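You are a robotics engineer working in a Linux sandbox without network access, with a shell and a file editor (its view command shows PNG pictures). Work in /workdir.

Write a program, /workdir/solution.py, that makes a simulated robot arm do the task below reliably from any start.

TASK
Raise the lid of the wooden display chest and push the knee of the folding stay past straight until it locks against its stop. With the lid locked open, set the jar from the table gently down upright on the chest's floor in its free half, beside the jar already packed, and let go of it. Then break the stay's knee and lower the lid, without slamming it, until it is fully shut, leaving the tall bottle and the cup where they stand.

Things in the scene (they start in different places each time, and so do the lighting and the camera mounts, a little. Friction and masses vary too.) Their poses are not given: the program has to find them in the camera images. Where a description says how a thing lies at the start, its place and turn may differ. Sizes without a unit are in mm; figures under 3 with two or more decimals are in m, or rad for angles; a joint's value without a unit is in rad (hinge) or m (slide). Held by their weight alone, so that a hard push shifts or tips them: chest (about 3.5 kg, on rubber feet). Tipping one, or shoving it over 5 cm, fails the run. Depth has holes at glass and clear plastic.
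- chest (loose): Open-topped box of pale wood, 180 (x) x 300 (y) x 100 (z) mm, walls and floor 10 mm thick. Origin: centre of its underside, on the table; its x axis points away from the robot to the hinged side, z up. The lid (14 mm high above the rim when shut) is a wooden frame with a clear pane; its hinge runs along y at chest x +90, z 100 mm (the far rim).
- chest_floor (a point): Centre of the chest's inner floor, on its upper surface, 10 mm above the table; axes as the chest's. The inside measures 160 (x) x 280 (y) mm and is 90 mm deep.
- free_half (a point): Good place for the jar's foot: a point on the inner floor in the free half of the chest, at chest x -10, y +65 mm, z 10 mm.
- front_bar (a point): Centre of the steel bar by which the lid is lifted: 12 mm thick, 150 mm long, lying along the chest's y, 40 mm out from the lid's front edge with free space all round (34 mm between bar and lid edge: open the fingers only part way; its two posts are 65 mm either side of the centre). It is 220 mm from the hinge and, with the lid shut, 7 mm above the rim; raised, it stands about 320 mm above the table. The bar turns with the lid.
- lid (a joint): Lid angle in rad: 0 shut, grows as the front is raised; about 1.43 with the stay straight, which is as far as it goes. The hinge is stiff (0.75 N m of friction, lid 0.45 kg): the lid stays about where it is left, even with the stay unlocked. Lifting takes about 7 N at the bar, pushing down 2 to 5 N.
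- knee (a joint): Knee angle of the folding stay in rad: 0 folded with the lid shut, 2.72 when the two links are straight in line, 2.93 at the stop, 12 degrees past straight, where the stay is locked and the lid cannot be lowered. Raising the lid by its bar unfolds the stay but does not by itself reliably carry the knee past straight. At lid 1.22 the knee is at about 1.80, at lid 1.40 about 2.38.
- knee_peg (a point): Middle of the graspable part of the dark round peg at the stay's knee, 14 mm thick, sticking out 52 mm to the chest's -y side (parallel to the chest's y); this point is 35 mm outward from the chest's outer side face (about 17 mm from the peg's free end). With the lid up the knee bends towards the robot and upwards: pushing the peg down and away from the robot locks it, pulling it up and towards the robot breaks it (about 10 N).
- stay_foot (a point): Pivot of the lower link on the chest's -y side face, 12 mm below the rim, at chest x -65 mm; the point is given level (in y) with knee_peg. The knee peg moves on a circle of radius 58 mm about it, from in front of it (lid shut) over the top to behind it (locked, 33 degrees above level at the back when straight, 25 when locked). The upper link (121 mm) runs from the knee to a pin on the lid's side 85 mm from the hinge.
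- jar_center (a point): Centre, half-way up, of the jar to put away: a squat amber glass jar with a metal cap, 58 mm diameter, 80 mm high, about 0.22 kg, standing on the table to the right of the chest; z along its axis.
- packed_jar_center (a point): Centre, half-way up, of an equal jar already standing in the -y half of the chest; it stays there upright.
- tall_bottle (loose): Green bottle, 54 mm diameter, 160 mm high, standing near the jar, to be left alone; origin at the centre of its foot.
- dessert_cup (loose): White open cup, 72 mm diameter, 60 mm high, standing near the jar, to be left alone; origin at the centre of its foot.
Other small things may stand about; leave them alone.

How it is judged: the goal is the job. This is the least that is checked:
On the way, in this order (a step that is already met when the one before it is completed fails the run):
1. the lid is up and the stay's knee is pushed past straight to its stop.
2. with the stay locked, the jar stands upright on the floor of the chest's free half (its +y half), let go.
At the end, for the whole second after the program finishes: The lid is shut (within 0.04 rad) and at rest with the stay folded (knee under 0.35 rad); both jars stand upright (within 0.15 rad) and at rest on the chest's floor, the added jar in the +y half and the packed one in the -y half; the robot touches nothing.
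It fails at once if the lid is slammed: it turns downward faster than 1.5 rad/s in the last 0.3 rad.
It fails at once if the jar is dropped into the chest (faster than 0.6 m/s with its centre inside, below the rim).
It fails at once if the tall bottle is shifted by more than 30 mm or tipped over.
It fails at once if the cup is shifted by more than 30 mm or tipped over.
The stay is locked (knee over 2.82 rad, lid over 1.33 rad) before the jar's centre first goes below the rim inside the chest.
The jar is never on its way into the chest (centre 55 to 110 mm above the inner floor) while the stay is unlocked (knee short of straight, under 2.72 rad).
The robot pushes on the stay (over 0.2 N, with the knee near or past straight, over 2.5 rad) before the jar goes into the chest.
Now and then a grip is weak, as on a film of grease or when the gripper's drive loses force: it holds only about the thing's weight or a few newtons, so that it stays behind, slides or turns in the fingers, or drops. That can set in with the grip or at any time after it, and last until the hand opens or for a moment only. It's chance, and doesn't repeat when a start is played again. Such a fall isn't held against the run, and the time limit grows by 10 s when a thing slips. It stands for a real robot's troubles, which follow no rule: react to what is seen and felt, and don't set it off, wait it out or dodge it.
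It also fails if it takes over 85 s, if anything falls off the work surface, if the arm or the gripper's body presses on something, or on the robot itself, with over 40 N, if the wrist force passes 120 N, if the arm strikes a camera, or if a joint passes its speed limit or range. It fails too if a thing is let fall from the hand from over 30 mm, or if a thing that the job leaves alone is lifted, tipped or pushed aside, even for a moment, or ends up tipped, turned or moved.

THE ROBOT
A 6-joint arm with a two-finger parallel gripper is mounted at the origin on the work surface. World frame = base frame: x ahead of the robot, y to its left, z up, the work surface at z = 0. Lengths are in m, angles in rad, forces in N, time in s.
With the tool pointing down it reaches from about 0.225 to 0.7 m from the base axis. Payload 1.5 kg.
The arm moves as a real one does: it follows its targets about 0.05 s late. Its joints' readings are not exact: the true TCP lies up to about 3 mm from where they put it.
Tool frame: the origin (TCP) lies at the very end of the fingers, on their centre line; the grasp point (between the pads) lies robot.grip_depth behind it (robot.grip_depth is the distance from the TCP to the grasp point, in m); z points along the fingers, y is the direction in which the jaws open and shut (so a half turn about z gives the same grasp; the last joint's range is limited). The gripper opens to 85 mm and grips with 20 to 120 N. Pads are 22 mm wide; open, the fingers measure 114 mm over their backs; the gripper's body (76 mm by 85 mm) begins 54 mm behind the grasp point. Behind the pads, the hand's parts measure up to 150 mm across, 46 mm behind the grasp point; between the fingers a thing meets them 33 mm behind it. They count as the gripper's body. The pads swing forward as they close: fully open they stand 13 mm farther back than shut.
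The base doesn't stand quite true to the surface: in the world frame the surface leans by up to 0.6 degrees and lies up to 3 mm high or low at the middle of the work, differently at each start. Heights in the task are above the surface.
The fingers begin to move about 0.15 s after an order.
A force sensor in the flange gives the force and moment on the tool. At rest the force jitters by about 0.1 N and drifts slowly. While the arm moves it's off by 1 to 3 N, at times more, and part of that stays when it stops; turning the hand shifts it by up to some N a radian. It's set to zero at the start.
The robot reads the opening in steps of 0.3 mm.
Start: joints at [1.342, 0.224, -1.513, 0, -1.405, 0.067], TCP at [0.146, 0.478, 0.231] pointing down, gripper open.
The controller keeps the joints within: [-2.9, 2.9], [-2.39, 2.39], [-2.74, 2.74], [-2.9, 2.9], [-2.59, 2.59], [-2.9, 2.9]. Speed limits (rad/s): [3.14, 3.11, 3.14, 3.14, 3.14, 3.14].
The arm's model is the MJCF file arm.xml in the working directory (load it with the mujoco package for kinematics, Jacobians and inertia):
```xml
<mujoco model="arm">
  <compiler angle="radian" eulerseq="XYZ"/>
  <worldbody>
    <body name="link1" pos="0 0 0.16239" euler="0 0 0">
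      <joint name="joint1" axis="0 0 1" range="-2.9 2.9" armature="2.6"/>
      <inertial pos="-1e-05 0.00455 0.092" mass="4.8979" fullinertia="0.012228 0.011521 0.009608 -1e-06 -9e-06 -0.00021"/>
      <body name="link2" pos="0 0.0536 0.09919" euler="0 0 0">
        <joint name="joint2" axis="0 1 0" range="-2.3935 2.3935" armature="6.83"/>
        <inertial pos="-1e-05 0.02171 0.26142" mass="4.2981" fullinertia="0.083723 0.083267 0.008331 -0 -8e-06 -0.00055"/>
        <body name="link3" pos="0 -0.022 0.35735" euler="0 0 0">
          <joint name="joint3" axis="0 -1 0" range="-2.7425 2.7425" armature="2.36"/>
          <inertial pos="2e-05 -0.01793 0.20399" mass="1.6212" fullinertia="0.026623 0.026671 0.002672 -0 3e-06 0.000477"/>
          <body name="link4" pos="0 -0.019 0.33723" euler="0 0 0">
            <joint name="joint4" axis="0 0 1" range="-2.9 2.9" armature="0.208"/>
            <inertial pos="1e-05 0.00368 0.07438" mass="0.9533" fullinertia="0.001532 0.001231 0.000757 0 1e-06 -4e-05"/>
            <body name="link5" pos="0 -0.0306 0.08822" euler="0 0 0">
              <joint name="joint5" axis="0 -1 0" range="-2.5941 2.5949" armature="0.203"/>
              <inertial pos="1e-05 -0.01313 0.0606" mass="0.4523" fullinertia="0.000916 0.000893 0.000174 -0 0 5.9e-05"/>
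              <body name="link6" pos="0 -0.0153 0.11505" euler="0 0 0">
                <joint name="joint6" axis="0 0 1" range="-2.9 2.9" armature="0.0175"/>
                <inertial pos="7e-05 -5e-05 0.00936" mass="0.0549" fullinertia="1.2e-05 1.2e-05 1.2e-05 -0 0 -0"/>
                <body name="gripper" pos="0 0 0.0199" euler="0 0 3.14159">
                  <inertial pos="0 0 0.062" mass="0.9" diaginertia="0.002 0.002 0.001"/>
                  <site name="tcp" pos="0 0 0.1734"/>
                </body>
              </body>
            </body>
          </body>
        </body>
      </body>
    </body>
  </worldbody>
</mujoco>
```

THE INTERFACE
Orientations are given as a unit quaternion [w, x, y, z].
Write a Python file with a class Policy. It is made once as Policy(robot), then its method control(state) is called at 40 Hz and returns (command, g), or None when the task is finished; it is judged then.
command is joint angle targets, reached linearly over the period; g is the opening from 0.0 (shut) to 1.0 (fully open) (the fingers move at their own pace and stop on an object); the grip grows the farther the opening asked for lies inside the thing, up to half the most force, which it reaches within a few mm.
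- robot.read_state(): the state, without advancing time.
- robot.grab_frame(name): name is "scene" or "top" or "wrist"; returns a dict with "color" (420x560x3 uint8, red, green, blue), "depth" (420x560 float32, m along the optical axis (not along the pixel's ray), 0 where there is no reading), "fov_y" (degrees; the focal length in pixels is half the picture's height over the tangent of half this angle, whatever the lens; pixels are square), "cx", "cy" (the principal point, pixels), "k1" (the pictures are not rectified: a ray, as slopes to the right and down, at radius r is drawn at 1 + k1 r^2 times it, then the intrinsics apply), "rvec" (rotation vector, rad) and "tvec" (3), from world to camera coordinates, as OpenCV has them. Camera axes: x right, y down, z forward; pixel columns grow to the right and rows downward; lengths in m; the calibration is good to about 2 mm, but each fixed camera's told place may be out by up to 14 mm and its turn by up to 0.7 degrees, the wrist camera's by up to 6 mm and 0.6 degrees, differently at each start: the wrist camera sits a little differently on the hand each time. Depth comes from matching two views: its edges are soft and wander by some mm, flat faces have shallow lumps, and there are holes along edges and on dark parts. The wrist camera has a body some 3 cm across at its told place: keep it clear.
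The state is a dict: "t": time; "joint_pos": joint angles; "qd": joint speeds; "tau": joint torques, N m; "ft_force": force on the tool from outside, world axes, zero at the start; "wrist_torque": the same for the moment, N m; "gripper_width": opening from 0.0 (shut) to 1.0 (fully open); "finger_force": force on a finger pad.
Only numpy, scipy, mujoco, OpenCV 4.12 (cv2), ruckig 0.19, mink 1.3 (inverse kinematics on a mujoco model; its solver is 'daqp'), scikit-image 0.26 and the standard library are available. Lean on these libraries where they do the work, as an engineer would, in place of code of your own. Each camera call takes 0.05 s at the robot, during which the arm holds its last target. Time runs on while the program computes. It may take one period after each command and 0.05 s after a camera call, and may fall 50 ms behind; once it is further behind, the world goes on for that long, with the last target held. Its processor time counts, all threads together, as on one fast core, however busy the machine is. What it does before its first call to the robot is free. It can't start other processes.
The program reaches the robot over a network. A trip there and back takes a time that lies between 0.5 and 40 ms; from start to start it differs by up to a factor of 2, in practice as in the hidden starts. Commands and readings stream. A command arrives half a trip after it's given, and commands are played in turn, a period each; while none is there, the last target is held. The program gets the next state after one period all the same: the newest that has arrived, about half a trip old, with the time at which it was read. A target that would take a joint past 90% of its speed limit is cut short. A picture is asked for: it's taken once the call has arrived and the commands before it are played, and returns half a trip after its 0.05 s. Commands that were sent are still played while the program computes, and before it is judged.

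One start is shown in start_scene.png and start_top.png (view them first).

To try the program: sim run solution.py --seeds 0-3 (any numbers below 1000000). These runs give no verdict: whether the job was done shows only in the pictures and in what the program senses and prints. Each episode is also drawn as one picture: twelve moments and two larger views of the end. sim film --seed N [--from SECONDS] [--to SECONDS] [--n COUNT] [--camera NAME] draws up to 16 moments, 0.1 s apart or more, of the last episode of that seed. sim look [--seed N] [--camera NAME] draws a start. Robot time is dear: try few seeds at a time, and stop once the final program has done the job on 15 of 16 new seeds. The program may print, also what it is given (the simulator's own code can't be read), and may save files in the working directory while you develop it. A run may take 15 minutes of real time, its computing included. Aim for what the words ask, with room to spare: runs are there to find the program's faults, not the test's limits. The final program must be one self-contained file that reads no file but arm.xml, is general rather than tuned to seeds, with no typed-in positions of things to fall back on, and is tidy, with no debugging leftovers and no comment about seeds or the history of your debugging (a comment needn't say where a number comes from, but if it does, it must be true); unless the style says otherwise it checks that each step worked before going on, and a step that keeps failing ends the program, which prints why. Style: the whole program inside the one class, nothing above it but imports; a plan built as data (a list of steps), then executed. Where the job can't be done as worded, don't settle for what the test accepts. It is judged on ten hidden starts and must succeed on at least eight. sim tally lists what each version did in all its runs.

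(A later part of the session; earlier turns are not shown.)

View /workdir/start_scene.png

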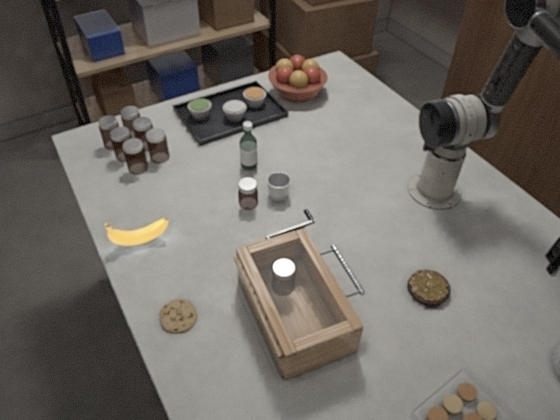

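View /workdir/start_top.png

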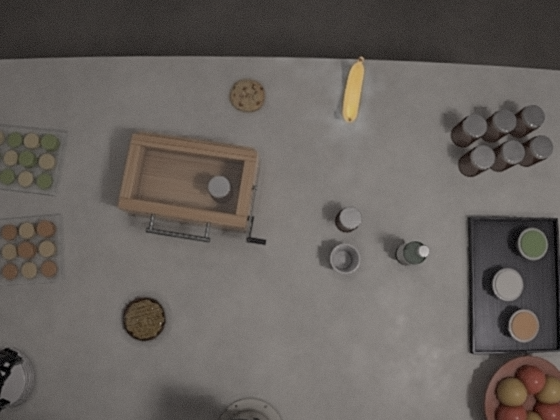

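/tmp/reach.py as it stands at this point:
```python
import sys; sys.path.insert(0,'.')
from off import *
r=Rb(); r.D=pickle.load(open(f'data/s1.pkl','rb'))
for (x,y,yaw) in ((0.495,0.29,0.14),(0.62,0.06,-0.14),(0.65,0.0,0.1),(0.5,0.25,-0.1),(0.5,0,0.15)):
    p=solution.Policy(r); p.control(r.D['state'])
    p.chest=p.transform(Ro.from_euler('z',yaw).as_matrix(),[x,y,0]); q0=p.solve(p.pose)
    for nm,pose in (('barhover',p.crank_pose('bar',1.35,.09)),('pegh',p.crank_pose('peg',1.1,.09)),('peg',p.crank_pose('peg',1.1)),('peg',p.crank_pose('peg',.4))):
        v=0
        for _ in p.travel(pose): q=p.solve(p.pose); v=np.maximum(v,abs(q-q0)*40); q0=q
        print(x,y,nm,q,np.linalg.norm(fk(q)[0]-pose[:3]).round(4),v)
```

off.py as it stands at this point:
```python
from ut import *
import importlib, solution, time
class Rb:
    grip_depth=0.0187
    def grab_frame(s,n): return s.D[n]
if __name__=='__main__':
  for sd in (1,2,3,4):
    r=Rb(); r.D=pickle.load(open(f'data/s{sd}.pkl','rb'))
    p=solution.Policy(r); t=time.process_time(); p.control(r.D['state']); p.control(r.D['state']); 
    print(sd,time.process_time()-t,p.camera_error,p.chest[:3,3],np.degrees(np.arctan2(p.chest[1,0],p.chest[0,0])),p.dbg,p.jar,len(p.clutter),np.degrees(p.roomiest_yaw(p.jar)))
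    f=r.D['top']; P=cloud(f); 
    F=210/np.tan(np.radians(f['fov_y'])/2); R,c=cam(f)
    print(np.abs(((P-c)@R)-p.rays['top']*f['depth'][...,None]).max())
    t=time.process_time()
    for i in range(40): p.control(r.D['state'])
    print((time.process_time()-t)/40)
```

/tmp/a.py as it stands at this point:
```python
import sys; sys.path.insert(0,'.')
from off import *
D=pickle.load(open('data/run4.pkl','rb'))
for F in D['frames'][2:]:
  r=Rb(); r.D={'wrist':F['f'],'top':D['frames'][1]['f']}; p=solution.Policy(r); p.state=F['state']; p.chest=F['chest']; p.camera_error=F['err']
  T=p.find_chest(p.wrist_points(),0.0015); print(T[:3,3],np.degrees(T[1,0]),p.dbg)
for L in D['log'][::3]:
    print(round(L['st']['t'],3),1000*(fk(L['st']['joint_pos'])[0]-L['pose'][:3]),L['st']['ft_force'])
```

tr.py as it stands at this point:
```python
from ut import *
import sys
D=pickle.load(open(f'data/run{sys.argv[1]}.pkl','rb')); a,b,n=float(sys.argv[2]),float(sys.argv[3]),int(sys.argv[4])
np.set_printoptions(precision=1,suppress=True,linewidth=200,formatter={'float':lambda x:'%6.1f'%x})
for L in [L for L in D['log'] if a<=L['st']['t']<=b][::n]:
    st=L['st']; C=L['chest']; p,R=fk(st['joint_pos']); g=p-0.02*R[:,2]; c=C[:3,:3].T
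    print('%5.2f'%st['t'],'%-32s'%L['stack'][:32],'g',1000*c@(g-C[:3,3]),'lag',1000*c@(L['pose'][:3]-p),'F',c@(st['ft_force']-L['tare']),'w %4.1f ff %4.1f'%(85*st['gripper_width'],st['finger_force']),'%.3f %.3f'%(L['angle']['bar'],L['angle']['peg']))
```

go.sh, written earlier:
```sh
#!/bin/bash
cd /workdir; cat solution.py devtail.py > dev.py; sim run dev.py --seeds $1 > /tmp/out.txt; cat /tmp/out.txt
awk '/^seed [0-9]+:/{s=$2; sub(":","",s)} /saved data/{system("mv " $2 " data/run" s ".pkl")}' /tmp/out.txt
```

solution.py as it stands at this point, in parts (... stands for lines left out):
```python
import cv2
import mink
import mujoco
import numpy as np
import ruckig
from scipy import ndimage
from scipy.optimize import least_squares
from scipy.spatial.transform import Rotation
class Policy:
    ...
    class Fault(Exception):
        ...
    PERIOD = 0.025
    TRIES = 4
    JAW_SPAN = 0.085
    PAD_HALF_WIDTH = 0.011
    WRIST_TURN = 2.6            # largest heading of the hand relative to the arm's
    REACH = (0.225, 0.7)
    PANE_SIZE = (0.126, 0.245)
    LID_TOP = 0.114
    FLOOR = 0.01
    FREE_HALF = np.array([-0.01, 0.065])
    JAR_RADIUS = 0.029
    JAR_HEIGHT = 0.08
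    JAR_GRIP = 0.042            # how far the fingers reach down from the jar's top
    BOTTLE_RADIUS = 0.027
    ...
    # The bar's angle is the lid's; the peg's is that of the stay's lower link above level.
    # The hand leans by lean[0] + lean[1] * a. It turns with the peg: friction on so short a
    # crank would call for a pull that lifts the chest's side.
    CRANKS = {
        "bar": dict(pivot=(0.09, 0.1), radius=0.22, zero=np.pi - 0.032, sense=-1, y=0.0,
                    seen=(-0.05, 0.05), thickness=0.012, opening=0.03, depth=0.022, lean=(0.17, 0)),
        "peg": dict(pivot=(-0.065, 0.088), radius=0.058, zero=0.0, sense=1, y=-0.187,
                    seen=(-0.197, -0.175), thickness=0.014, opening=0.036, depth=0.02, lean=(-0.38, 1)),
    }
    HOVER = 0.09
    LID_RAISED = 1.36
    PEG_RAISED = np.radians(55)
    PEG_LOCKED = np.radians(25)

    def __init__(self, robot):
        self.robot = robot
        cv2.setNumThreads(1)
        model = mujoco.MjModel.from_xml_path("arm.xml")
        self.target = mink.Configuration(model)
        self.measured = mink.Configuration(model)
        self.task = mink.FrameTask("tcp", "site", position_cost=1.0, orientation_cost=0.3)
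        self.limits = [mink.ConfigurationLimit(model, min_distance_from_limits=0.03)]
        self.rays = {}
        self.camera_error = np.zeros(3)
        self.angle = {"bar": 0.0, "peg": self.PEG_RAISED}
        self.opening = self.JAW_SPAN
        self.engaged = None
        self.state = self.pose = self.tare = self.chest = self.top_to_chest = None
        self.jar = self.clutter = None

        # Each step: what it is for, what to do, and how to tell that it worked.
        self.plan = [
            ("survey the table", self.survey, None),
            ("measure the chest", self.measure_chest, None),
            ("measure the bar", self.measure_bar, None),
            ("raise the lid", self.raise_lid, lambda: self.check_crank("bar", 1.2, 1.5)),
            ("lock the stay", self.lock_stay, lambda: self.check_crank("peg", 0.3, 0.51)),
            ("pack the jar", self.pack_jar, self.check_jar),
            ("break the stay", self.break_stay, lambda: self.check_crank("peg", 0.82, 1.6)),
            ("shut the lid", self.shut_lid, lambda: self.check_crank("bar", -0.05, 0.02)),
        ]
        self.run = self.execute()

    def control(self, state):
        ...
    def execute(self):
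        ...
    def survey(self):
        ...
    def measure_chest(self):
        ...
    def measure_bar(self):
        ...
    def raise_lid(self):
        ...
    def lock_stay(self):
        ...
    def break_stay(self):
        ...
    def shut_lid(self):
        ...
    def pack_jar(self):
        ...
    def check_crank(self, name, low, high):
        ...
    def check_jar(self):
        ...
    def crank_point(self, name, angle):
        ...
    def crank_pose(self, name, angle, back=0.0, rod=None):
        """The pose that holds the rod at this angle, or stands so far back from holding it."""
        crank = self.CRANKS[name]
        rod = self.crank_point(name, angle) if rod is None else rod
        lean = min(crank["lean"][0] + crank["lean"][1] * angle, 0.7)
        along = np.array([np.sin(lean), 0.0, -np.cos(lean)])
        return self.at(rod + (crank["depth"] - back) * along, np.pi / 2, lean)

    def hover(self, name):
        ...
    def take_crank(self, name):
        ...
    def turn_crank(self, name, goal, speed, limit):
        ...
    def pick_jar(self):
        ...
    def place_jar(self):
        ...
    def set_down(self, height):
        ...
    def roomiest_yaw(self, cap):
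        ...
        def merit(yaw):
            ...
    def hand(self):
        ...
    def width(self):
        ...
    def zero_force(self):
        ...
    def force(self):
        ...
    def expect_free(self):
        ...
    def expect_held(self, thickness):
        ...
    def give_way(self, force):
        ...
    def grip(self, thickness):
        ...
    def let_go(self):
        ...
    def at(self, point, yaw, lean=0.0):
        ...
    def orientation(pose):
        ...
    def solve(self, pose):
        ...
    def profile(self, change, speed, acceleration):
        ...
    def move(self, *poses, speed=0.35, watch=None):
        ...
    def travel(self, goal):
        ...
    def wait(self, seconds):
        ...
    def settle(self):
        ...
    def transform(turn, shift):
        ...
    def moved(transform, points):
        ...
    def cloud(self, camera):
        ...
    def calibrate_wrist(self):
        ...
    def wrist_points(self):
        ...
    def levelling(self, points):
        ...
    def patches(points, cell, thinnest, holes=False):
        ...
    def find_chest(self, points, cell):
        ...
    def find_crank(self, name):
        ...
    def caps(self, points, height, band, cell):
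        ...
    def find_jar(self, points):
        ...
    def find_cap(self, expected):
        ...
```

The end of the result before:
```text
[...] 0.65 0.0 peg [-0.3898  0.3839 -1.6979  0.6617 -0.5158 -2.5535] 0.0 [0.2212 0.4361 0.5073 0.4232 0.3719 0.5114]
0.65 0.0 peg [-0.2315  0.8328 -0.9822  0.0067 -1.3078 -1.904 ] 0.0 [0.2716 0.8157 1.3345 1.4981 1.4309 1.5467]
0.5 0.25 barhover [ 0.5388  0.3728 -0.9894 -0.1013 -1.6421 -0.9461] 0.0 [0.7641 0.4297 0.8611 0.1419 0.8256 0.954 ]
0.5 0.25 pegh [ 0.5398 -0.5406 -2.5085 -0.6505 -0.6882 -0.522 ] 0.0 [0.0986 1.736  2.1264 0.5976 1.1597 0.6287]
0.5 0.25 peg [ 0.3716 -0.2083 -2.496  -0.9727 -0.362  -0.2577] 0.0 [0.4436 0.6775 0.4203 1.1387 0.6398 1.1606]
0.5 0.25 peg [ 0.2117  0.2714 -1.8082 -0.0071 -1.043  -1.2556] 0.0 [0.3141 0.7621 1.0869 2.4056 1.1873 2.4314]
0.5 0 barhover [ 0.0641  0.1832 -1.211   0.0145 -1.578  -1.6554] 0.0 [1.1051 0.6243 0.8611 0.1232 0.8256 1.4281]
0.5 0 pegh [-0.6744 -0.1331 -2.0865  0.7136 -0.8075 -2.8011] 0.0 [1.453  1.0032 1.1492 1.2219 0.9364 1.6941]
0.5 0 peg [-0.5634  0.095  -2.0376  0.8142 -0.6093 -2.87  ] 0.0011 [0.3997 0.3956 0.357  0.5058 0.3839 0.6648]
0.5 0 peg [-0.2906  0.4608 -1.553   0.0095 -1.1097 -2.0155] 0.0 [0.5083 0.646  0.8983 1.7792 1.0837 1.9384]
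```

```bash
cd /workdir; sed -i 's/\* angle, 0.7)/* angle, self.MOST_LEAN)/; s/^    HOVER = 0.09/    MOST_LEAN = 0.45            # beyond this the wrist comes near its singularity\n    HOVER = 0.09/; s/PEG_RAISED = np.radians(55)/PEG_RAISED = np.radians(50)/; s/lean=(-0.38, 1)/lean=(-0.4, 1)/; s/"peg", 0.82, 1.6)/"peg", 0.77, 1.6)/' solution.py; python /tmp/reach.py | grep pegh; ./go.sh 1-3
```

```text
0.495 0.29 pegh [ 0.3352 -0.22   -2.1137 -0.1169 -0.8087 -1.3138] 0.0 [0.5404 1.2382 1.5327 0.1193 0.8607 0.5141]
0.62 0.06 pegh [-0.1593  0.0021 -1.8991  0.0118 -0.7905 -1.5965] 0.0 [0.7042 1.3958 1.9076 0.2277 1.0665 0.6979]
0.65 0.0 pegh [-0.3539  0.2889 -1.5507  0.2446 -0.907  -2.1373] 0.0 [0.7706 1.0303 1.5624 0.4275 0.9662 0.8145]
0.5 0.25 pegh [ 0.4016 -0.3398 -2.2211 -0.2752 -0.8785 -0.9338] 0.0 [0.3108 1.4741 1.7292 0.2749 0.848  0.2676]
0.5 0 pegh [-0.5036 -0.0346 -1.9009  0.3346 -0.9365 -2.3777] 0.0 [1.0743 0.6323 0.7633 0.5718 0.7911 1.1163]
seed 1: ran (46.78 s)
  peaks (forces smoothed over 0.04 s; joint_speed as a share of its limit): {'wrist_N': 28.71, 'joint_speed': 0.49}
  printed:
      4.0 bar believed 0.000 seen 0.012 off-circle mm [-1.6  0.   0.1]
      4.2 bar believed 0.000 seen 0.000 off-circle mm [ 0.1  0.  -0. ]
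      10.7 bar believed 1.360 seen 1.371 off-circle mm [ 0.4  0.  -2.2]
      12.7 peg believed 0.873 seen 0.976 off-circle mm [-1.6  0.  -2.3]
      18.1 peg believed 0.436 seen 0.413 off-circle mm [-0.7  0.  -0.3]
      20.0 cap [-0.0771 -0.5254  0.0788] off mm [-5.2 -1.2 -3.8]
      30.2 cap [-0.0099  0.0651  0.089 ] off mm [ 0.1  0.1 -1. ]
      31.8 peg believed 0.413 seen 0.414 off-circle mm [-0.7  0.  -0.3]
      36.6 peg believed 0.873 seen 0.913 off-circle mm [-0.9  0.  -1.2]
      38.6 bar believed 1.371 seen 1.384 off-circle mm [ 0.3  0.  -2.2]
      45.4 bar believed 0.012 seen -0.000 off-circle mm [ 0.8  0.  -0. ]
    45.4 s: the jar is packed and the lid is shut
      saved data/r_24279.pkl chest [0.503 0.278 0.002]
seed 2: ran (26.76 s, 0.05 s of it while the program computed)
  peaks (forces smoothed over 0.04 s; joint_speed as a share of its limit): {'wrist_N': 28.82, 'joint_speed': 0.55}
  printed:
      4.4 bar believed 0.000 seen 0.007 off-circle mm [-0.9  0.   0. ]
      4.7 bar believed 0.000 seen 0.000 off-circle mm [ 0.1  0.  -0. ]
      11.2 bar believed 1.360 seen 1.370 off-circle mm [ 0.   0.  -0.2]
      13.1 peg believed 0.873 seen 0.938 off-circle mm [-1.2  0.  -1.6]
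      18.4 peg believed 0.436 seen 0.415 off-circle mm [-1.9  0.  -0.8]
    21.0 s: could not pack the jar: the jar is not standing where it should
    21.2 s: could not pack the jar: the jar is not standing where it should
      21.6 cap [-0.4416 -0.7751  0.0637] off mm [-11.8   4.2 -11.2]
    23.8 s: could not pack the jar: the fingers are 31 mm apart, not 58 mm
    25.3 s: could not pack the jar: the jar is not standing where it should
    Giving up: 4 tries to pack the jar failed, the last as the jar is not standing where it should
      saved data/r_65400.pkl chest [ 0.606  0.056 -0.001]
seed 3: ran (45.79 s, 0.08 s of it while the program computed)
  peaks (forces smoothed over 0.04 s; joint_speed as a share of its limit): {'wrist_N': 26.76, 'joint_speed': 0.48}
  printed:
      4.4 bar believed 0.000 seen 0.002 off-circle mm [-1.8  0.   0.1]
      4.7 bar believed 0.000 seen 0.000 off-circle mm [ 0.1  0.  -0. ]
      11.2 bar believed 1.360 seen 1.361 off-circle mm [-0.3  0.   1.7]
      13.1 peg believed 0.873 seen 0.970 off-circle mm [-1.2  0.  -1.7]
      18.7 peg believed 0.436 seen 0.434 off-circle mm [0.8 0.  0.4]
      20.0 cap [-0.1407 -0.2848  0.0788] off mm [-3.6 -1.  -2.1]
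      29.2 cap [-0.0115  0.0653  0.0911] off mm [-1.5  0.3  1.1]
      30.9 peg believed 0.434 seen 0.436 off-circle mm [0.5 0.  0.2]
      35.6 peg believed 0.873 seen 0.897 off-circle mm [-0.8  0.  -0.9]
      37.5 bar believed 1.361 seen 1.381 off-circle mm [-0.3  0.   1.6]
      44.4 bar believed 0.007 seen -0.000 off-circle mm [ 0.8  0.  -0. ]
    44.4 s: the jar is packed and the lid is shut
      saved data/r_50676.pkl chest [ 0.607  0.023 -0.001]
seed 1 drawn, picture: /workdir/pics/film_9_1.png
seed 2 drawn, picture: /workdir/pics/film_9_2.png
seed 3 drawn, picture: /workdir/pics/film_9_3.png
3 run
```

View /workdir/pics/film_9_2.png

```bash
cd /workdir; cat > /tmp/a.py <<'E'
import sys; sys.path.insert(0,'.')
from off import *
import glob
tiles=[]
for fn in sorted(glob.glob('data/run*.pkl'))+sorted(glob.glob('data/s?.pkl')):
  D=pickle.load(open(fn,'rb')); r=Rb()
  if 'frames' in D: r.D={'wrist':D['frames'][0]['f'],'top':D['frames'][1]['f']}; st=D['frames'][0]['state']
  else: r.D=D; st=D['state']
  p=solution.Policy(r); p.control(st); p.control(st)
  P=p.moved(p.top_to_chest,p.cloud('top'))
  layer=P[abs(P[:,2]-0.08)<0.012]
  for patch in p.patches(layer,0.003,0.02):
    c=patch.mean(0); rad=2*np.sqrt(np.linalg.eigvalsh(np.cov(patch.T))); dd=np.linalg.norm(P[:,:2]-c,axis=1)
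    print(fn,c,p.at([*c,0],0)[:2],rad,np.percentile(P[dd<0.02,2],[10,50,90]),(dd<0.02).sum(),'ring',np.percentile(P[(dd>0.036)&(dd<0.05),2],[25,50,75]))
E
python /tmp/a.py; python tr.py 1 32.6 35.5 4; python tr.py 3 14.5 17.6 4;python tr.py 3 38.8 40.5 4; python tr.py 3 8.6 10 3
```

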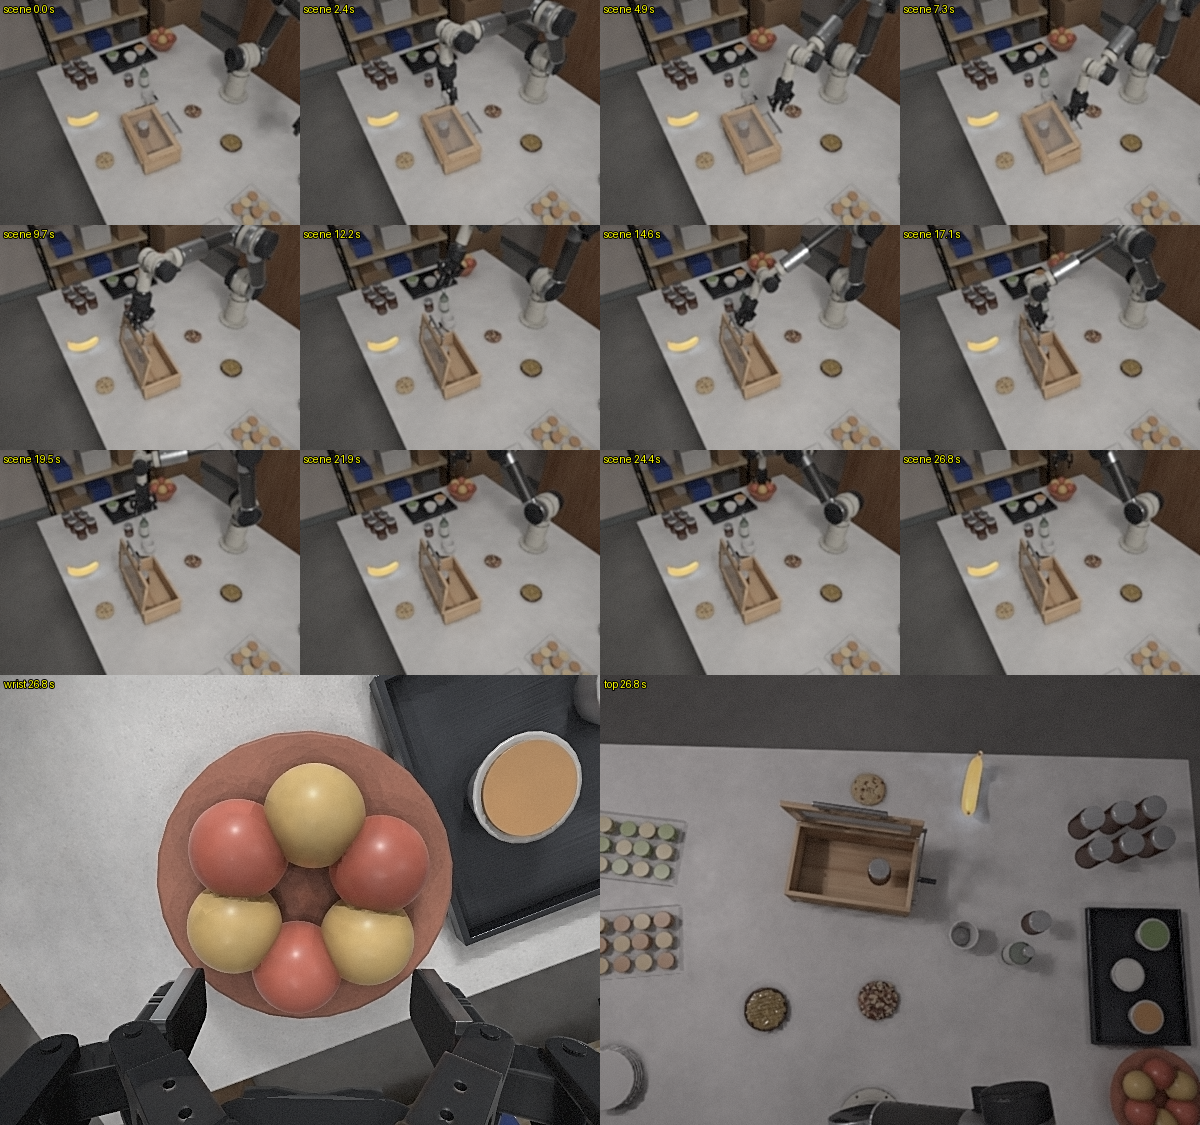

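```text
data/run1.pkl [-0.5479 -0.8713] [ 0.0712 -0.6443] [0.0207 0.023 ] [0.0703 0.0763 0.0934] 227 ring [0.1101 0.1136 0.1166]
data/run1.pkl [-0.494  -0.8087] [ 0.1159 -0.5749] [0.0258 0.0791] [0.0077 0.0927 0.1128] 410 ring [0.003  0.07   0.1005]
data/run1.pkl [-0.4751 -0.9221] [ 0.1503 -0.6845] [0.0161 0.0358] [0.0684 0.0739 0.0856] 165 ring [0.0107 0.0721 0.1115]
data/run1.pkl [-0.0718 -0.5241] [ 0.4946 -0.2346] [0.0242 0.0259] [0.0795 0.0827 0.0864] 219 ring [0.0011 0.0037 0.0062]
data/run2.pkl [-0.4071 -0.7021] [ 0.1231 -0.5856] [0.024  0.0859] [0.002  0.0835 0.113 ] 450 ring [0.0006 0.0695 0.103 ]
data/run2.pkl [-0.4298 -0.7793] [ 0.0907 -0.6592] [0.0232 0.0259] [0.0718 0.0749 0.0815] 176 ring [0.1085 0.1116 0.1157]
data/run2.pkl [-0.4275 -0.8653] [ 0.0819 -0.7448] [0.0143 0.0235] [0.0681 0.076  0.0902] 87 ring [0.1078 0.1113 0.1147]
data/run2.pkl [-0.3458 -0.8029] [ 0.1709 -0.6935] [0.0151 0.0333] [0.0672 0.0729 0.0811] 152 ring [0.0132 0.1    0.1155]
data/run2.pkl [-0.061  -0.4626] [ 0.497  -0.3923] [0.0208 0.0258] [0.0774 0.0808 0.0842] 209 ring [-0.0006  0.0016  0.0036]
data/run3.pkl [-0.5449 -0.5834] [ 0.0762 -0.5838] [0.016  0.0369] [0.0004 0.0723 0.097 ] 447 ring [0.0015 0.0708 0.1131]
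data/run3.pkl [-0.5445 -0.6745] [ 0.0785 -0.6749] [0.0224 0.0236] [0.0695 0.0749 0.0872] 216 ring [0.1102 0.1132 0.116 ]
data/run3.pkl [-0.4581 -0.6651] [ 0.1647 -0.6637] [0.0216 0.0783] [0.0695 0.0936 0.1146] 287 ring [0.0144 0.073  0.1097]
data/run3.pkl [-0.1371 -0.2838] [ 0.4778 -0.2759] [0.0242 0.0259] [0.0783 0.0809 0.0843] 223 ring [-0.0001  0.0024  0.0051]
data/run4.pkl [-0.4088 -0.6674] [ 0.0675 -0.5645] [0.0184 0.0307] [0.0012 0.0708 0.0891] 414 ring [0.0011 0.0081 0.1117]
data/run4.pkl [-0.3999 -0.7586] [ 0.0639 -0.656 ] [0.0233 0.0259] [0.0686 0.0726 0.0842] 193 ring [0.1098 0.113  0.1157]
data/run4.pkl [-0.32   -0.7347] [ 0.1463 -0.6432] [0.0247 0.0858] [0.0749 0.1014 0.1174] 296 ring [0.013  0.0729 0.1081]
data/run4.pkl [ 0.0477 -0.3351] [ 0.5649 -0.2972] [0.0228 0.0263] [0.079  0.0823 0.0851] 211 ring [-0.0003  0.0019  0.0044]
data/s1.pkl [-0.4976 -0.811 ] [ 0.1147 -0.5786] [0.0296 0.093 ] [0.0131 0.0982 0.1134] 393 ring [0.0027 0.0708 0.0997]
data/s1.pkl [-0.5494 -0.8689] [ 0.0716 -0.6433] [0.0223 0.0253] [0.0676 0.0723 0.0893] 200 ring [0.1085 0.1119 0.1151]
data/s1.pkl [-0.4751 -0.9188] [ 0.1522 -0.6822] [0.0169 0.0365] [0.0682 0.0723 0.0857] 161 ring [0.0112 0.0699 0.1114]
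data/s1.pkl [-0.0728 -0.5243] [ 0.4949 -0.2349] [0.0252 0.0258] [0.0784 0.0815 0.0847] 223 ring [0.0009 0.0028 0.0051]
data/s2.pkl [-0.4053 -0.7027] [ 0.1236 -0.5849] [0.0244 0.0829] [0.0052 0.0879 0.1151] 451 ring [0.0026 0.0704 0.1032]
data/s2.pkl [-0.4289 -0.7817] [ 0.0899 -0.6602] [0.0236 0.0238] [0.0701 0.0748 0.0837] 178 ring [0.1092 0.1126 0.116 ]
data/s2.pkl [-0.4231 -0.8662] [ 0.0847 -0.7447] [0.015  0.0167] [0.0694 0.0785 0.0929] 85 ring [0.1081 0.1133 0.1169]
data/s2.pkl [-0.3469 -0.8093] [ 0.1676 -0.6982] [0.0158 0.0288] [0.0672 0.0722 0.0909] 165 ring [0.0137 0.089  0.1155]
data/s2.pkl [-0.059 -0.463] [ 0.4981 -0.3923] [0.0226 0.0255] [0.0775 0.0803 0.0832] 205 ring [-0.0005  0.0018  0.0042]
data/s3.pkl [-0.5427 -0.587 ] [ 0.075  -0.5845] [0.0154 0.0389] [-0.001   0.0699  0.0982] 454 ring [0.001  0.0689 0.1125]
data/s3.pkl [-0.5421 -0.6779] [ 0.077  -0.6753] [0.0228 0.0241] [0.0687 0.0758 0.0901] 217 ring [0.1096 0.1125 0.1156]
data/s3.pkl [-0.4528 -0.6698] [ 0.1662 -0.666 ] [0.0222 0.0746] [0.071  0.0876 0.1169] 288 ring [0.0121 0.0709 0.1074]
data/s3.pkl [-0.1356 -0.2842] [ 0.4777 -0.2758] [0.0249 0.0266] [0.079  0.0825 0.0854] 226 ring [-0.0002  0.0019  0.0043]
data/s4.pkl [-0.4071 -0.6664] [ 0.0694 -0.5639] [0.0188 0.0349] [0.0015 0.0712 0.0886] 409 ring [0.0013 0.0079 0.1099]
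data/s4.pkl [-0.4003 -0.7584] [ 0.0637 -0.656 ] [0.0231 0.027 ] [0.0678 0.0722 0.0852] 203 ring [0.1094 0.1127 0.1166]
data/s4.pkl [-0.3205 -0.7361] [ 0.1457 -0.6447] [0.0255 0.0864] [0.0756 0.1011 0.1163] 281 ring [0.0148 0.0713 0.1085]
data/s4.pkl [ 0.048  -0.3354] [ 0.5652 -0.2976] [0.0229 0.0272] [0.0778 0.0811 0.0844] 210 ring [0.0001 0.0021 0.0044]
32.60 break_stay/take_crank/move       g [ -13.0 -187.0  139.3] lag [   0.1   -0.0  -10.9] F [   0.3   -0.6   -0.7] w 36.1 ff  0.0 1.371 0.414
32.70 break_stay/take_crank/move       g [ -12.8 -186.9  127.4] lag [   0.0   -0.1  -10.5] F [  -0.2   -0.1    0.1] w 36.1 ff  0.0 1.371 0.414
32.80 break_stay/take_crank/move       g [ -12.8 -187.0  115.8] lag [   0.2   -0.1   -4.5] F [   0.2    0.6   -0.4] w 36.1 ff  0.0 1.371 0.414
32.90 break_stay/take_crank/grip/wait  g [ -13.5 -187.2  109.5] lag [   0.9    0.2    1.5] F [   0.2    0.2   -0.8] w 36.1 ff  0.0 1.371 0.414
33.00 break_stay/take_crank/grip       g [ -13.4 -187.2  109.4] lag [   0.8    0.2    1.6] F [   0.0    0.0    0.0] w 36.1 ff  0.0 1.371 0.414
33.10 break_stay/take_crank/grip       g [ -13.4 -187.2  109.4] lag [   0.8    0.2    1.6] F [  -0.1    0.2   -0.4] w 36.1 ff  0.0 1.371 0.414
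33.20 break_stay/take_crank/grip       g [ -13.4 -187.2  109.4] lag [   0.8    0.2    1.6] F [   0.0   -0.2   -0.3] w 34.8 ff  0.0 1.371 0.414
33.30 break_stay/take_crank/grip       g [ -13.4 -187.2  109.4] lag [   0.8    0.2    1.6] F [   0.1    0.2   -0.4] w 27.6 ff  0.0 1.371 0.414
33.40 break_stay/take_crank/grip       g [ -13.4 -187.2  109.4] lag [   0.8    0.2    1.6] F [  -0.4    0.1   -0.3] w 20.8 ff  0.0 1.371 0.414
33.50 break_stay/take_crank/grip       g [ -12.9 -187.2  109.6] lag [   0.4    0.2    1.5] F [   5.8   -0.5    2.8] w 13.7 ff  2.8 1.371 0.414
33.60 break_stay/take_crank/grip       g [ -12.8 -187.2  109.6] lag [   0.3    0.2    1.5] F [   2.5   -0.3    0.8] w 12.0 ff 58.4 1.371 0.414
33.70 break_stay/take_crank/grip       g [ -12.8 -187.2  109.7] lag [   0.3    0.2    1.4] F [   1.4   -0.1   -0.4] w 12.0 ff 58.4 1.371 0.414
33.80 break_stay/turn_crank            g [ -12.8 -187.2  109.8] lag [   0.3    0.2    1.3] F [   0.3   -0.3   -1.7] w 12.0 ff 58.4 1.371 0.414
33.90 break_stay/turn_crank            g [ -12.8 -187.2  110.0] lag [   0.3    0.2    1.7] F [  -1.6   -0.2   -3.6] w 12.0 ff 58.4 1.371 0.425
34.00 break_stay/turn_crank            g [ -13.3 -187.2  111.2] lag [   0.0    0.2    2.0] F [  -4.1    0.4   -9.0] w 12.0 ff 58.4 1.371 0.457
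34.10 break_stay/turn_crank            g [ -14.1 -187.3  112.6] lag [  -0.3    0.3    2.3] F [  -1.7    5.2   -7.7] w 12.0 ff 58.7 1.371 0.492
34.20 break_stay/turn_crank            g [ -15.4 -187.3  115.0] lag [  -0.4    0.8    1.5] F [  -1.9    7.0   -8.3] w 12.0 ff 58.6 1.371 0.526
34.30 break_stay/turn_crank            g [ -16.5 -187.2  116.8] lag [  -0.6    1.2    1.2] F [  -1.6    5.7   -7.2] w 12.0 ff 58.7 1.371 0.561
34.40 break_stay/turn_crank            g [ -17.7 -187.2  118.5] lag [  -0.8    1.5    1.0] F [  -0.9    5.0   -7.5] w 12.0 ff 58.7 1.371 0.595
34.50 break_stay/turn_crank            g [ -18.8 -187.1  120.2] lag [  -1.1    1.7    0.8] F [   0.6    4.4   -6.8] w 12.0 ff 58.7 1.371 0.630
34.60 break_stay/turn_crank            g [ -20.0 -187.1  121.7] lag [  -1.3    2.0    0.8] F [   0.7    3.9   -7.0] w 12.0 ff 58.7 1.371 0.664
34.70 break_stay/turn_crank            g [ -21.3 -187.1  123.3] lag [  -1.4    2.1    0.7] F [   0.8    3.3   -7.0] w 12.0 ff 58.7 1.371 0.699
34.80 break_stay/turn_crank            g [ -22.6 -187.0  124.8] lag [  -1.6    2.2    0.6] F [   1.3    2.7   -7.1] w 12.0 ff 58.7 1.371 0.733
34.90 break_stay/turn_crank            g [ -24.0 -187.0  126.2] lag [  -1.7    2.3    0.5] F [   1.9    2.6   -7.5] w 12.0 ff 58.7 1.371 0.768
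35.00 break_stay/turn_crank            g [ -25.4 -186.9  127.6] lag [  -1.8    2.4    0.4] F [   1.8    2.2   -6.7] w 12.0 ff 58.6 1.371 0.802
35.10 break_stay/turn_crank            g [ -26.9 -186.9  129.0] lag [  -1.9    2.5    0.3] F [   2.5    3.1   -6.7] w 12.0 ff 58.6 1.371 0.837
35.20 break_stay/turn_crank            g [ -28.4 -186.8  130.3] lag [  -2.2    2.5   -0.2] F [   2.7    2.5   -7.4] w 12.0 ff 58.6 1.371 0.866
35.30 break_stay/turn_crank            g [ -30.0 -186.7  131.7] lag [  -1.2    2.5   -1.6] F [   3.6    1.4  -10.8] w 12.0 ff 58.3 1.371 0.873
35.40 let_go/wait                      g [ -30.1 -186.7  131.8] lag [  -1.2    2.5   -1.9] F [   2.1   -0.4  -12.9] w 12.0 ff 58.4 1.371 0.873
35.50 let_go/wait                      g [ -30.1 -186.6  131.8] lag [  -1.2    2.4   -1.8] F [   3.2   -4.6  -10.9] w 12.0 ff 58.5 1.371 0.873
14.52 lock_stay/take_crank/grip        g [ -33.8 -186.8  132.1] lag [   0.5   -0.3    2.1] F [   0.2   -0.4   -0.3] w 27.6 ff  0.0 1.361 0.970
14.62 lock_stay/take_crank/grip        g [ -33.6 -186.8  133.0] lag [   0.3   -0.2    1.1] F [   0.4   -0.3   -0.4] w 20.8 ff  0.0 1.361 0.970
14.72 lock_stay/take_crank/grip        g [ -32.7 -187.0  134.2] lag [  -0.5    0.0   -0.0] F [   5.9    2.4   -0.6] w 13.7 ff  2.3 1.361 0.970
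14.82 lock_stay/take_crank/grip        g [ -32.6 -186.9  134.3] lag [  -0.6   -0.0   -0.2] F [  -0.2    1.1   -2.5] w 12.0 ff 58.4 1.361 0.970
14.92 lock_stay/take_crank/grip        g [ -32.6 -186.9  134.3] lag [  -0.7   -0.0   -0.2] F [  -0.2    0.8   -2.5] w 12.0 ff 58.4 1.361 0.970
15.02 lock_stay/turn_crank             g [ -32.6 -186.9  134.3] lag [  -0.6   -0.0   -0.2] F [  -0.1    0.9   -2.5] w 12.0 ff 58.4 1.361 0.970
15.12 lock_stay/turn_crank             g [ -32.6 -186.9  134.3] lag [  -0.1   -0.0   -0.6] F [   0.0    1.0   -2.4] w 12.0 ff 58.4 1.361 0.959
15.22 lock_stay/turn_crank             g [ -32.6 -186.9  134.3] lag [   1.8    0.0   -2.1] F [  -0.6    1.1   -3.0] w 12.0 ff 58.4 1.361 0.917
15.32 lock_stay/turn_crank             g [ -31.9 -186.9  134.0] lag [   3.2   -0.0   -4.0] F [  -9.6   -0.3    0.5] w 12.0 ff 59.3 1.361 0.865
15.42 lock_stay/turn_crank             g [ -30.0 -187.0  132.7] lag [   2.7    0.0   -5.1] F [ -11.7    0.5    4.9] w 12.0 ff 59.8 1.361 0.814
15.52 lock_stay/turn_crank             g [ -28.3 -187.0  131.4] lag [   2.7    0.1   -6.2] F [ -10.7    1.1    3.8] w 12.0 ff 59.6 1.361 0.762
15.62 lock_stay/turn_crank             g [ -25.1 -187.1  129.6] lag [   1.3    0.3   -6.7] F [  -9.4    1.2    4.9] w 12.0 ff 59.6 1.361 0.710
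15.72 lock_stay/turn_crank             g [ -22.7 -187.1  127.4] lag [   0.7    0.3   -6.8] F [  -8.1   -0.1    5.2] w 12.0 ff 59.7 1.361 0.658
15.82 lock_stay/turn_crank             g [ -20.6 -187.1  125.2] lag [   0.3    0.3   -7.1] F [  -8.2    0.1    4.7] w 12.0 ff 59.5 1.361 0.607
15.92 lock_stay/turn_crank             g [ -18.6 -187.1  123.0] lag [  -0.1    0.3   -7.3] F [  -6.8   -0.1    4.6] w 12.0 ff 59.5 1.361 0.555
16.02 lock_stay/turn_crank             g [ -16.8 -187.1  120.6] lag [  -0.6    0.3   -7.3] F [  -6.0   -0.9    4.4] w 12.0 ff 59.4 1.361 0.507
16.12 lock_stay/turn_crank             g [ -15.0 -187.2  118.1] lag [  -1.4    0.3   -5.8] F [  -6.2    0.1    5.1] w 12.0 ff 59.4 1.361 0.487
16.22 lock_stay/turn_crank             g [ -13.8 -187.2  116.3] lag [  -2.1    0.3   -3.9] F [  -5.1   -0.1    8.9] w 12.0 ff 59.7 1.361 0.486
16.32 lock_stay/turn_crank             g [ -13.8 -187.2  116.2] lag [  -2.1    0.3   -4.3] F [  -4.2    0.0    8.1] w 12.0 ff 59.7 1.361 0.478
16.42 lock_stay/turn_crank             g [ -14.1 -187.1  116.8] lag [  -1.5    0.3   -5.7] F [  -3.8   -0.6    4.6] w 12.0 ff 59.2 1.361 0.464
16.52 lock_stay/turn_crank             g [ -13.8 -187.2  116.3] lag [  -1.6    0.3   -5.9] F [  -4.3   -0.3    5.9] w 12.0 ff 59.5 1.361 0.450
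16.62 lock_stay/turn_crank             g [ -13.3 -187.2  115.6] lag [  -1.7    0.3   -5.8] F [  -4.2   -0.0    6.9] w 12.0 ff 59.5 1.361 0.436
16.72 lock_stay/turn_crank             g [ -12.9 -187.2  114.9] lag [  -1.8    0.3   -5.9] F [  -3.9   -0.5    7.0] w 12.0 ff 59.5 1.361 0.423
16.82 lock_stay/turn_crank             g [ -12.5 -187.2  114.2] lag [  -1.8    0.3   -6.0] F [  -4.2   -0.5    7.0] w 12.0 ff 59.6 1.361 0.409
16.92 lock_stay/turn_crank             g [ -12.1 -187.2  113.6] lag [  -1.9    0.3   -6.0] F [  -4.1    0.3    7.4] w 12.0 ff 59.6 1.361 0.395
17.02 lock_stay/turn_crank             g [ -11.7 -187.2  112.9] lag [  -2.0    0.3   -6.1] F [  -3.4    0.1    7.9] w 12.0 ff 59.6 1.361 0.381
17.12 lock_stay/turn_crank             g [ -11.4 -187.2  112.2] lag [  -2.1    0.3   -6.1] F [  -2.9   -0.3    7.7] w 12.0 ff 59.6 1.361 0.367
17.22 lock_stay/turn_crank             g [ -11.2 -187.2  112.0] lag [  -1.9    0.4   -6.7] F [  -5.7    0.7   12.7] w 12.0 ff 60.1 1.361 0.354
17.32 lock_stay/turn_crank             g [ -11.1 -187.3  111.9] lag [  -1.8    0.4   -7.3] F [  -7.7    1.3   16.2] w 12.0 ff 60.5 1.361 0.340
17.42 let_go/wait                      g [ -11.0 -187.3  111.8] lag [  -1.6    0.4   -7.4] F [ -10.2    1.9   20.8] w 12.0 ff 61.0 1.361 0.436
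17.52 let_go/wait                      g [ -10.9 -187.3  111.7] lag [  -1.6    0.4   -7.4] F [ -12.0    2.8   23.3] w 12.0 ff 61.3 1.361 0.436
38.81 shut_lid/take_crank/grip         g [  55.1    0.6  315.9] lag [   0.5   -0.6    1.0] F [   0.1   -0.3    0.1] w 30.1 ff  0.0 1.381 0.897
38.91 shut_lid/take_crank/grip         g [  55.1    0.6  315.9] lag [   0.5   -0.6    1.0] F [  -0.4    0.1    0.1] w 25.2 ff  0.0 1.381 0.897
39.01 shut_lid/take_crank/grip         g [  55.1    0.6  315.9] lag [   0.5   -0.6    1.0] F [  -0.4   -0.1   -0.1] w 18.3 ff  0.0 1.381 0.897
39.11 shut_lid/take_crank/grip         g [  55.5    0.6  316.0] lag [   0.0   -0.6    0.9] F [   1.0   -0.2    2.1] w 11.2 ff 13.1 1.381 0.897
39.21 shut_lid/take_crank/grip         g [  55.6    0.6  316.1] lag [  -0.0   -0.6    1.0] F [   0.9   -0.2    4.9] w 10.1 ff 58.4 1.381 0.897
39.31 shut_lid/take_crank/grip         g [  55.6    0.6  316.2] lag [  -0.1   -0.6    1.0] F [  -0.7   -0.8   -0.1] w  9.9 ff 58.4 1.381 0.897
39.41 shut_lid/turn_crank              g [  55.7    0.6  316.2] lag [  -0.1   -0.6    1.0] F [  -1.1   -0.1   -2.1] w  9.9 ff 58.3 1.381 0.897
39.51 shut_lid/turn_crank              g [  55.7    0.6  316.2] lag [  -0.7   -0.6    0.8] F [  -1.5   -0.7   -3.2] w  9.9 ff 58.3 1.378 0.897
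39.61 shut_lid/turn_crank              g [  55.7    0.6  316.2] lag [  -3.5   -0.7    0.3] F [  -1.8   -0.5   -3.3] w  9.9 ff 58.3 1.365 0.897
39.71 shut_lid/turn_crank              g [  54.4    0.6  316.0] lag [  -7.5   -0.6   -0.5] F [   4.7    0.5    1.1] w  9.9 ff 58.7 1.341 0.897
39.81 shut_lid/turn_crank              g [  48.8    0.4  315.0] lag [  -9.5   -0.4   -1.2] F [   4.7    5.7   -0.3] w  9.9 ff 58.5 1.306 0.897
39.91 shut_lid/turn_crank              g [  41.1    0.4  313.3] lag [ -11.6    0.2   -2.2] F [   6.1    9.2   -0.8] w  9.9 ff 58.5 1.260 0.897
40.01 shut_lid/turn_crank              g [  31.7    0.3  310.9] lag [ -12.6    1.0   -3.3] F [   7.4   10.1   -0.6] w  9.9 ff 58.5 1.210 0.897
40.11 shut_lid/turn_crank              g [  20.8    0.5  307.8] lag [ -12.0    1.4   -4.1] F [   7.3    6.3   -1.1] w  9.9 ff 58.4 1.160 0.897
40.21 shut_lid/turn_crank              g [  10.5    0.6  304.3] lag [ -11.8    1.6   -4.9] F [   4.1    5.2    2.6] w  9.9 ff 58.4 1.110 0.897
40.31 shut_lid/turn_crank              g [   0.7    0.6  300.2] lag [ -11.8    1.8   -5.6] F [   6.1    3.6    1.5] w  9.9 ff 58.5 1.060 0.897
40.41 shut_lid/turn_crank              g [  -9.4    0.7  295.6] lag [ -11.4    1.9   -6.4] F [   4.5    3.2    3.9] w  9.9 ff 58.6 1.010 0.897
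 8.61 raise_lid/turn_crank             g [ -54.8   -1.0  267.8] lag [  10.6    1.7    3.0] F [  -7.4   -0.8   -4.7] w  9.9 ff 58.2 0.871 0.873
 8.68 raise_lid/turn_crank             g [ -48.7   -1.1  273.3] lag [  11.0    1.8    2.6] F [  -9.1   -0.1   -1.5] w  9.9 ff 58.3 0.909 0.873
 8.76 raise_lid/turn_crank             g [ -42.1   -1.1  278.6] lag [  11.1    1.8    2.0] F [  -8.4   -0.0   -3.7] w  9.9 ff 58.2 0.946 0.873
 8.83 raise_lid/turn_crank             g [ -35.4   -1.2  283.8] lag [  11.2    1.9    1.5] F [  -8.9   -0.2   -1.5] w  9.9 ff 58.3 0.984 0.873
 8.91 raise_lid/turn_crank             g [ -28.6   -1.2  288.5] lag [  11.5    1.9    1.1] F [  -8.3   -1.6   -3.8] w  9.9 ff 58.2 1.021 0.873
 8.98 raise_lid/turn_crank             g [ -21.5   -1.3  293.3] lag [  11.6    2.0    0.3] F [  -6.9   -1.6   -1.9] w  9.9 ff 58.4 1.059 0.873
 9.06 raise_lid/turn_crank             g [ -14.5   -1.3  297.3] lag [  11.9    2.1    0.1] F [ -13.2    0.2    4.4] w  9.9 ff 59.0 1.096 0.873
 9.13 raise_lid/turn_crank             g [  -6.9   -1.4  301.6] lag [  11.7    2.1   -0.7] F [  -7.7   -1.0   -2.7] w  9.9 ff 58.3 1.134 0.873
 9.21 raise_lid/turn_crank             g [   0.3   -1.4  305.3] lag [  12.2    2.1   -1.1] F [  -9.3   -1.0    3.6] w  9.9 ff 58.6 1.171 0.873
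 9.28 raise_lid/turn_crank             g [   8.2   -1.5  308.8] lag [  12.0    2.2   -1.8] F [  -8.4   -1.0   -0.7] w  9.9 ff 58.5 1.209 0.873
 9.36 raise_lid/turn_crank             g [  15.7   -1.6  311.9] lag [  12.2    2.2   -2.3] F [  -9.6   -1.1    3.0] w  9.9 ff 58.6 1.246 0.873
 9.43 raise_lid/turn_crank             g [  23.6   -1.6  314.7] lag [  11.6    2.3   -3.0] F [  -9.0   -1.3    0.0] w  9.6 ff 58.5 1.280 0.873
 9.51 raise_lid/turn_crank             g [  31.3   -1.7  317.4] lag [  10.0    2.3   -4.0] F [  -6.6   -1.7    0.3] w  9.6 ff 58.4 1.309 0.873
 9.58 raise_lid/turn_crank             g [  37.9   -1.7  319.1] lag [   8.1    2.3   -4.6] F [  -8.5   -1.0    2.9] w  9.6 ff 58.7 1.331 0.873
 9.66 raise_lid/turn_crank             g [  43.1   -1.8  320.6] lag [   6.3    2.3   -5.2] F [  -8.5   -0.9    5.7] w  9.6 ff 58.7 1.347 0.873
 9.73 raise_lid/turn_crank             g [  47.3   -1.8  321.6] lag [   4.0    2.4   -5.7] F [  -7.3   -1.0    3.4] w  9.6 ff 58.7 1.356 0.873
 9.81 raise_lid/turn_crank             g [  49.5   -1.8  322.1] lag [   2.5    2.3   -5.9] F [  -7.6   -0.8    3.0] w  9.6 ff 58.7 1.360 0.873
 9.88 raise_lid/turn_crank             g [  50.5   -1.8  322.3] lag [   1.6    2.3   -5.9] F [  -7.4   -0.9    3.0] w  9.6 ff 58.7 1.360 0.873
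 9.96 let_go/wait                      g [  50.6   -1.8  322.3] lag [   1.5    2.3   -5.9] F [  -7.4   -0.6    1.9] w  9.6 ff 58.6 1.360 0.873
```

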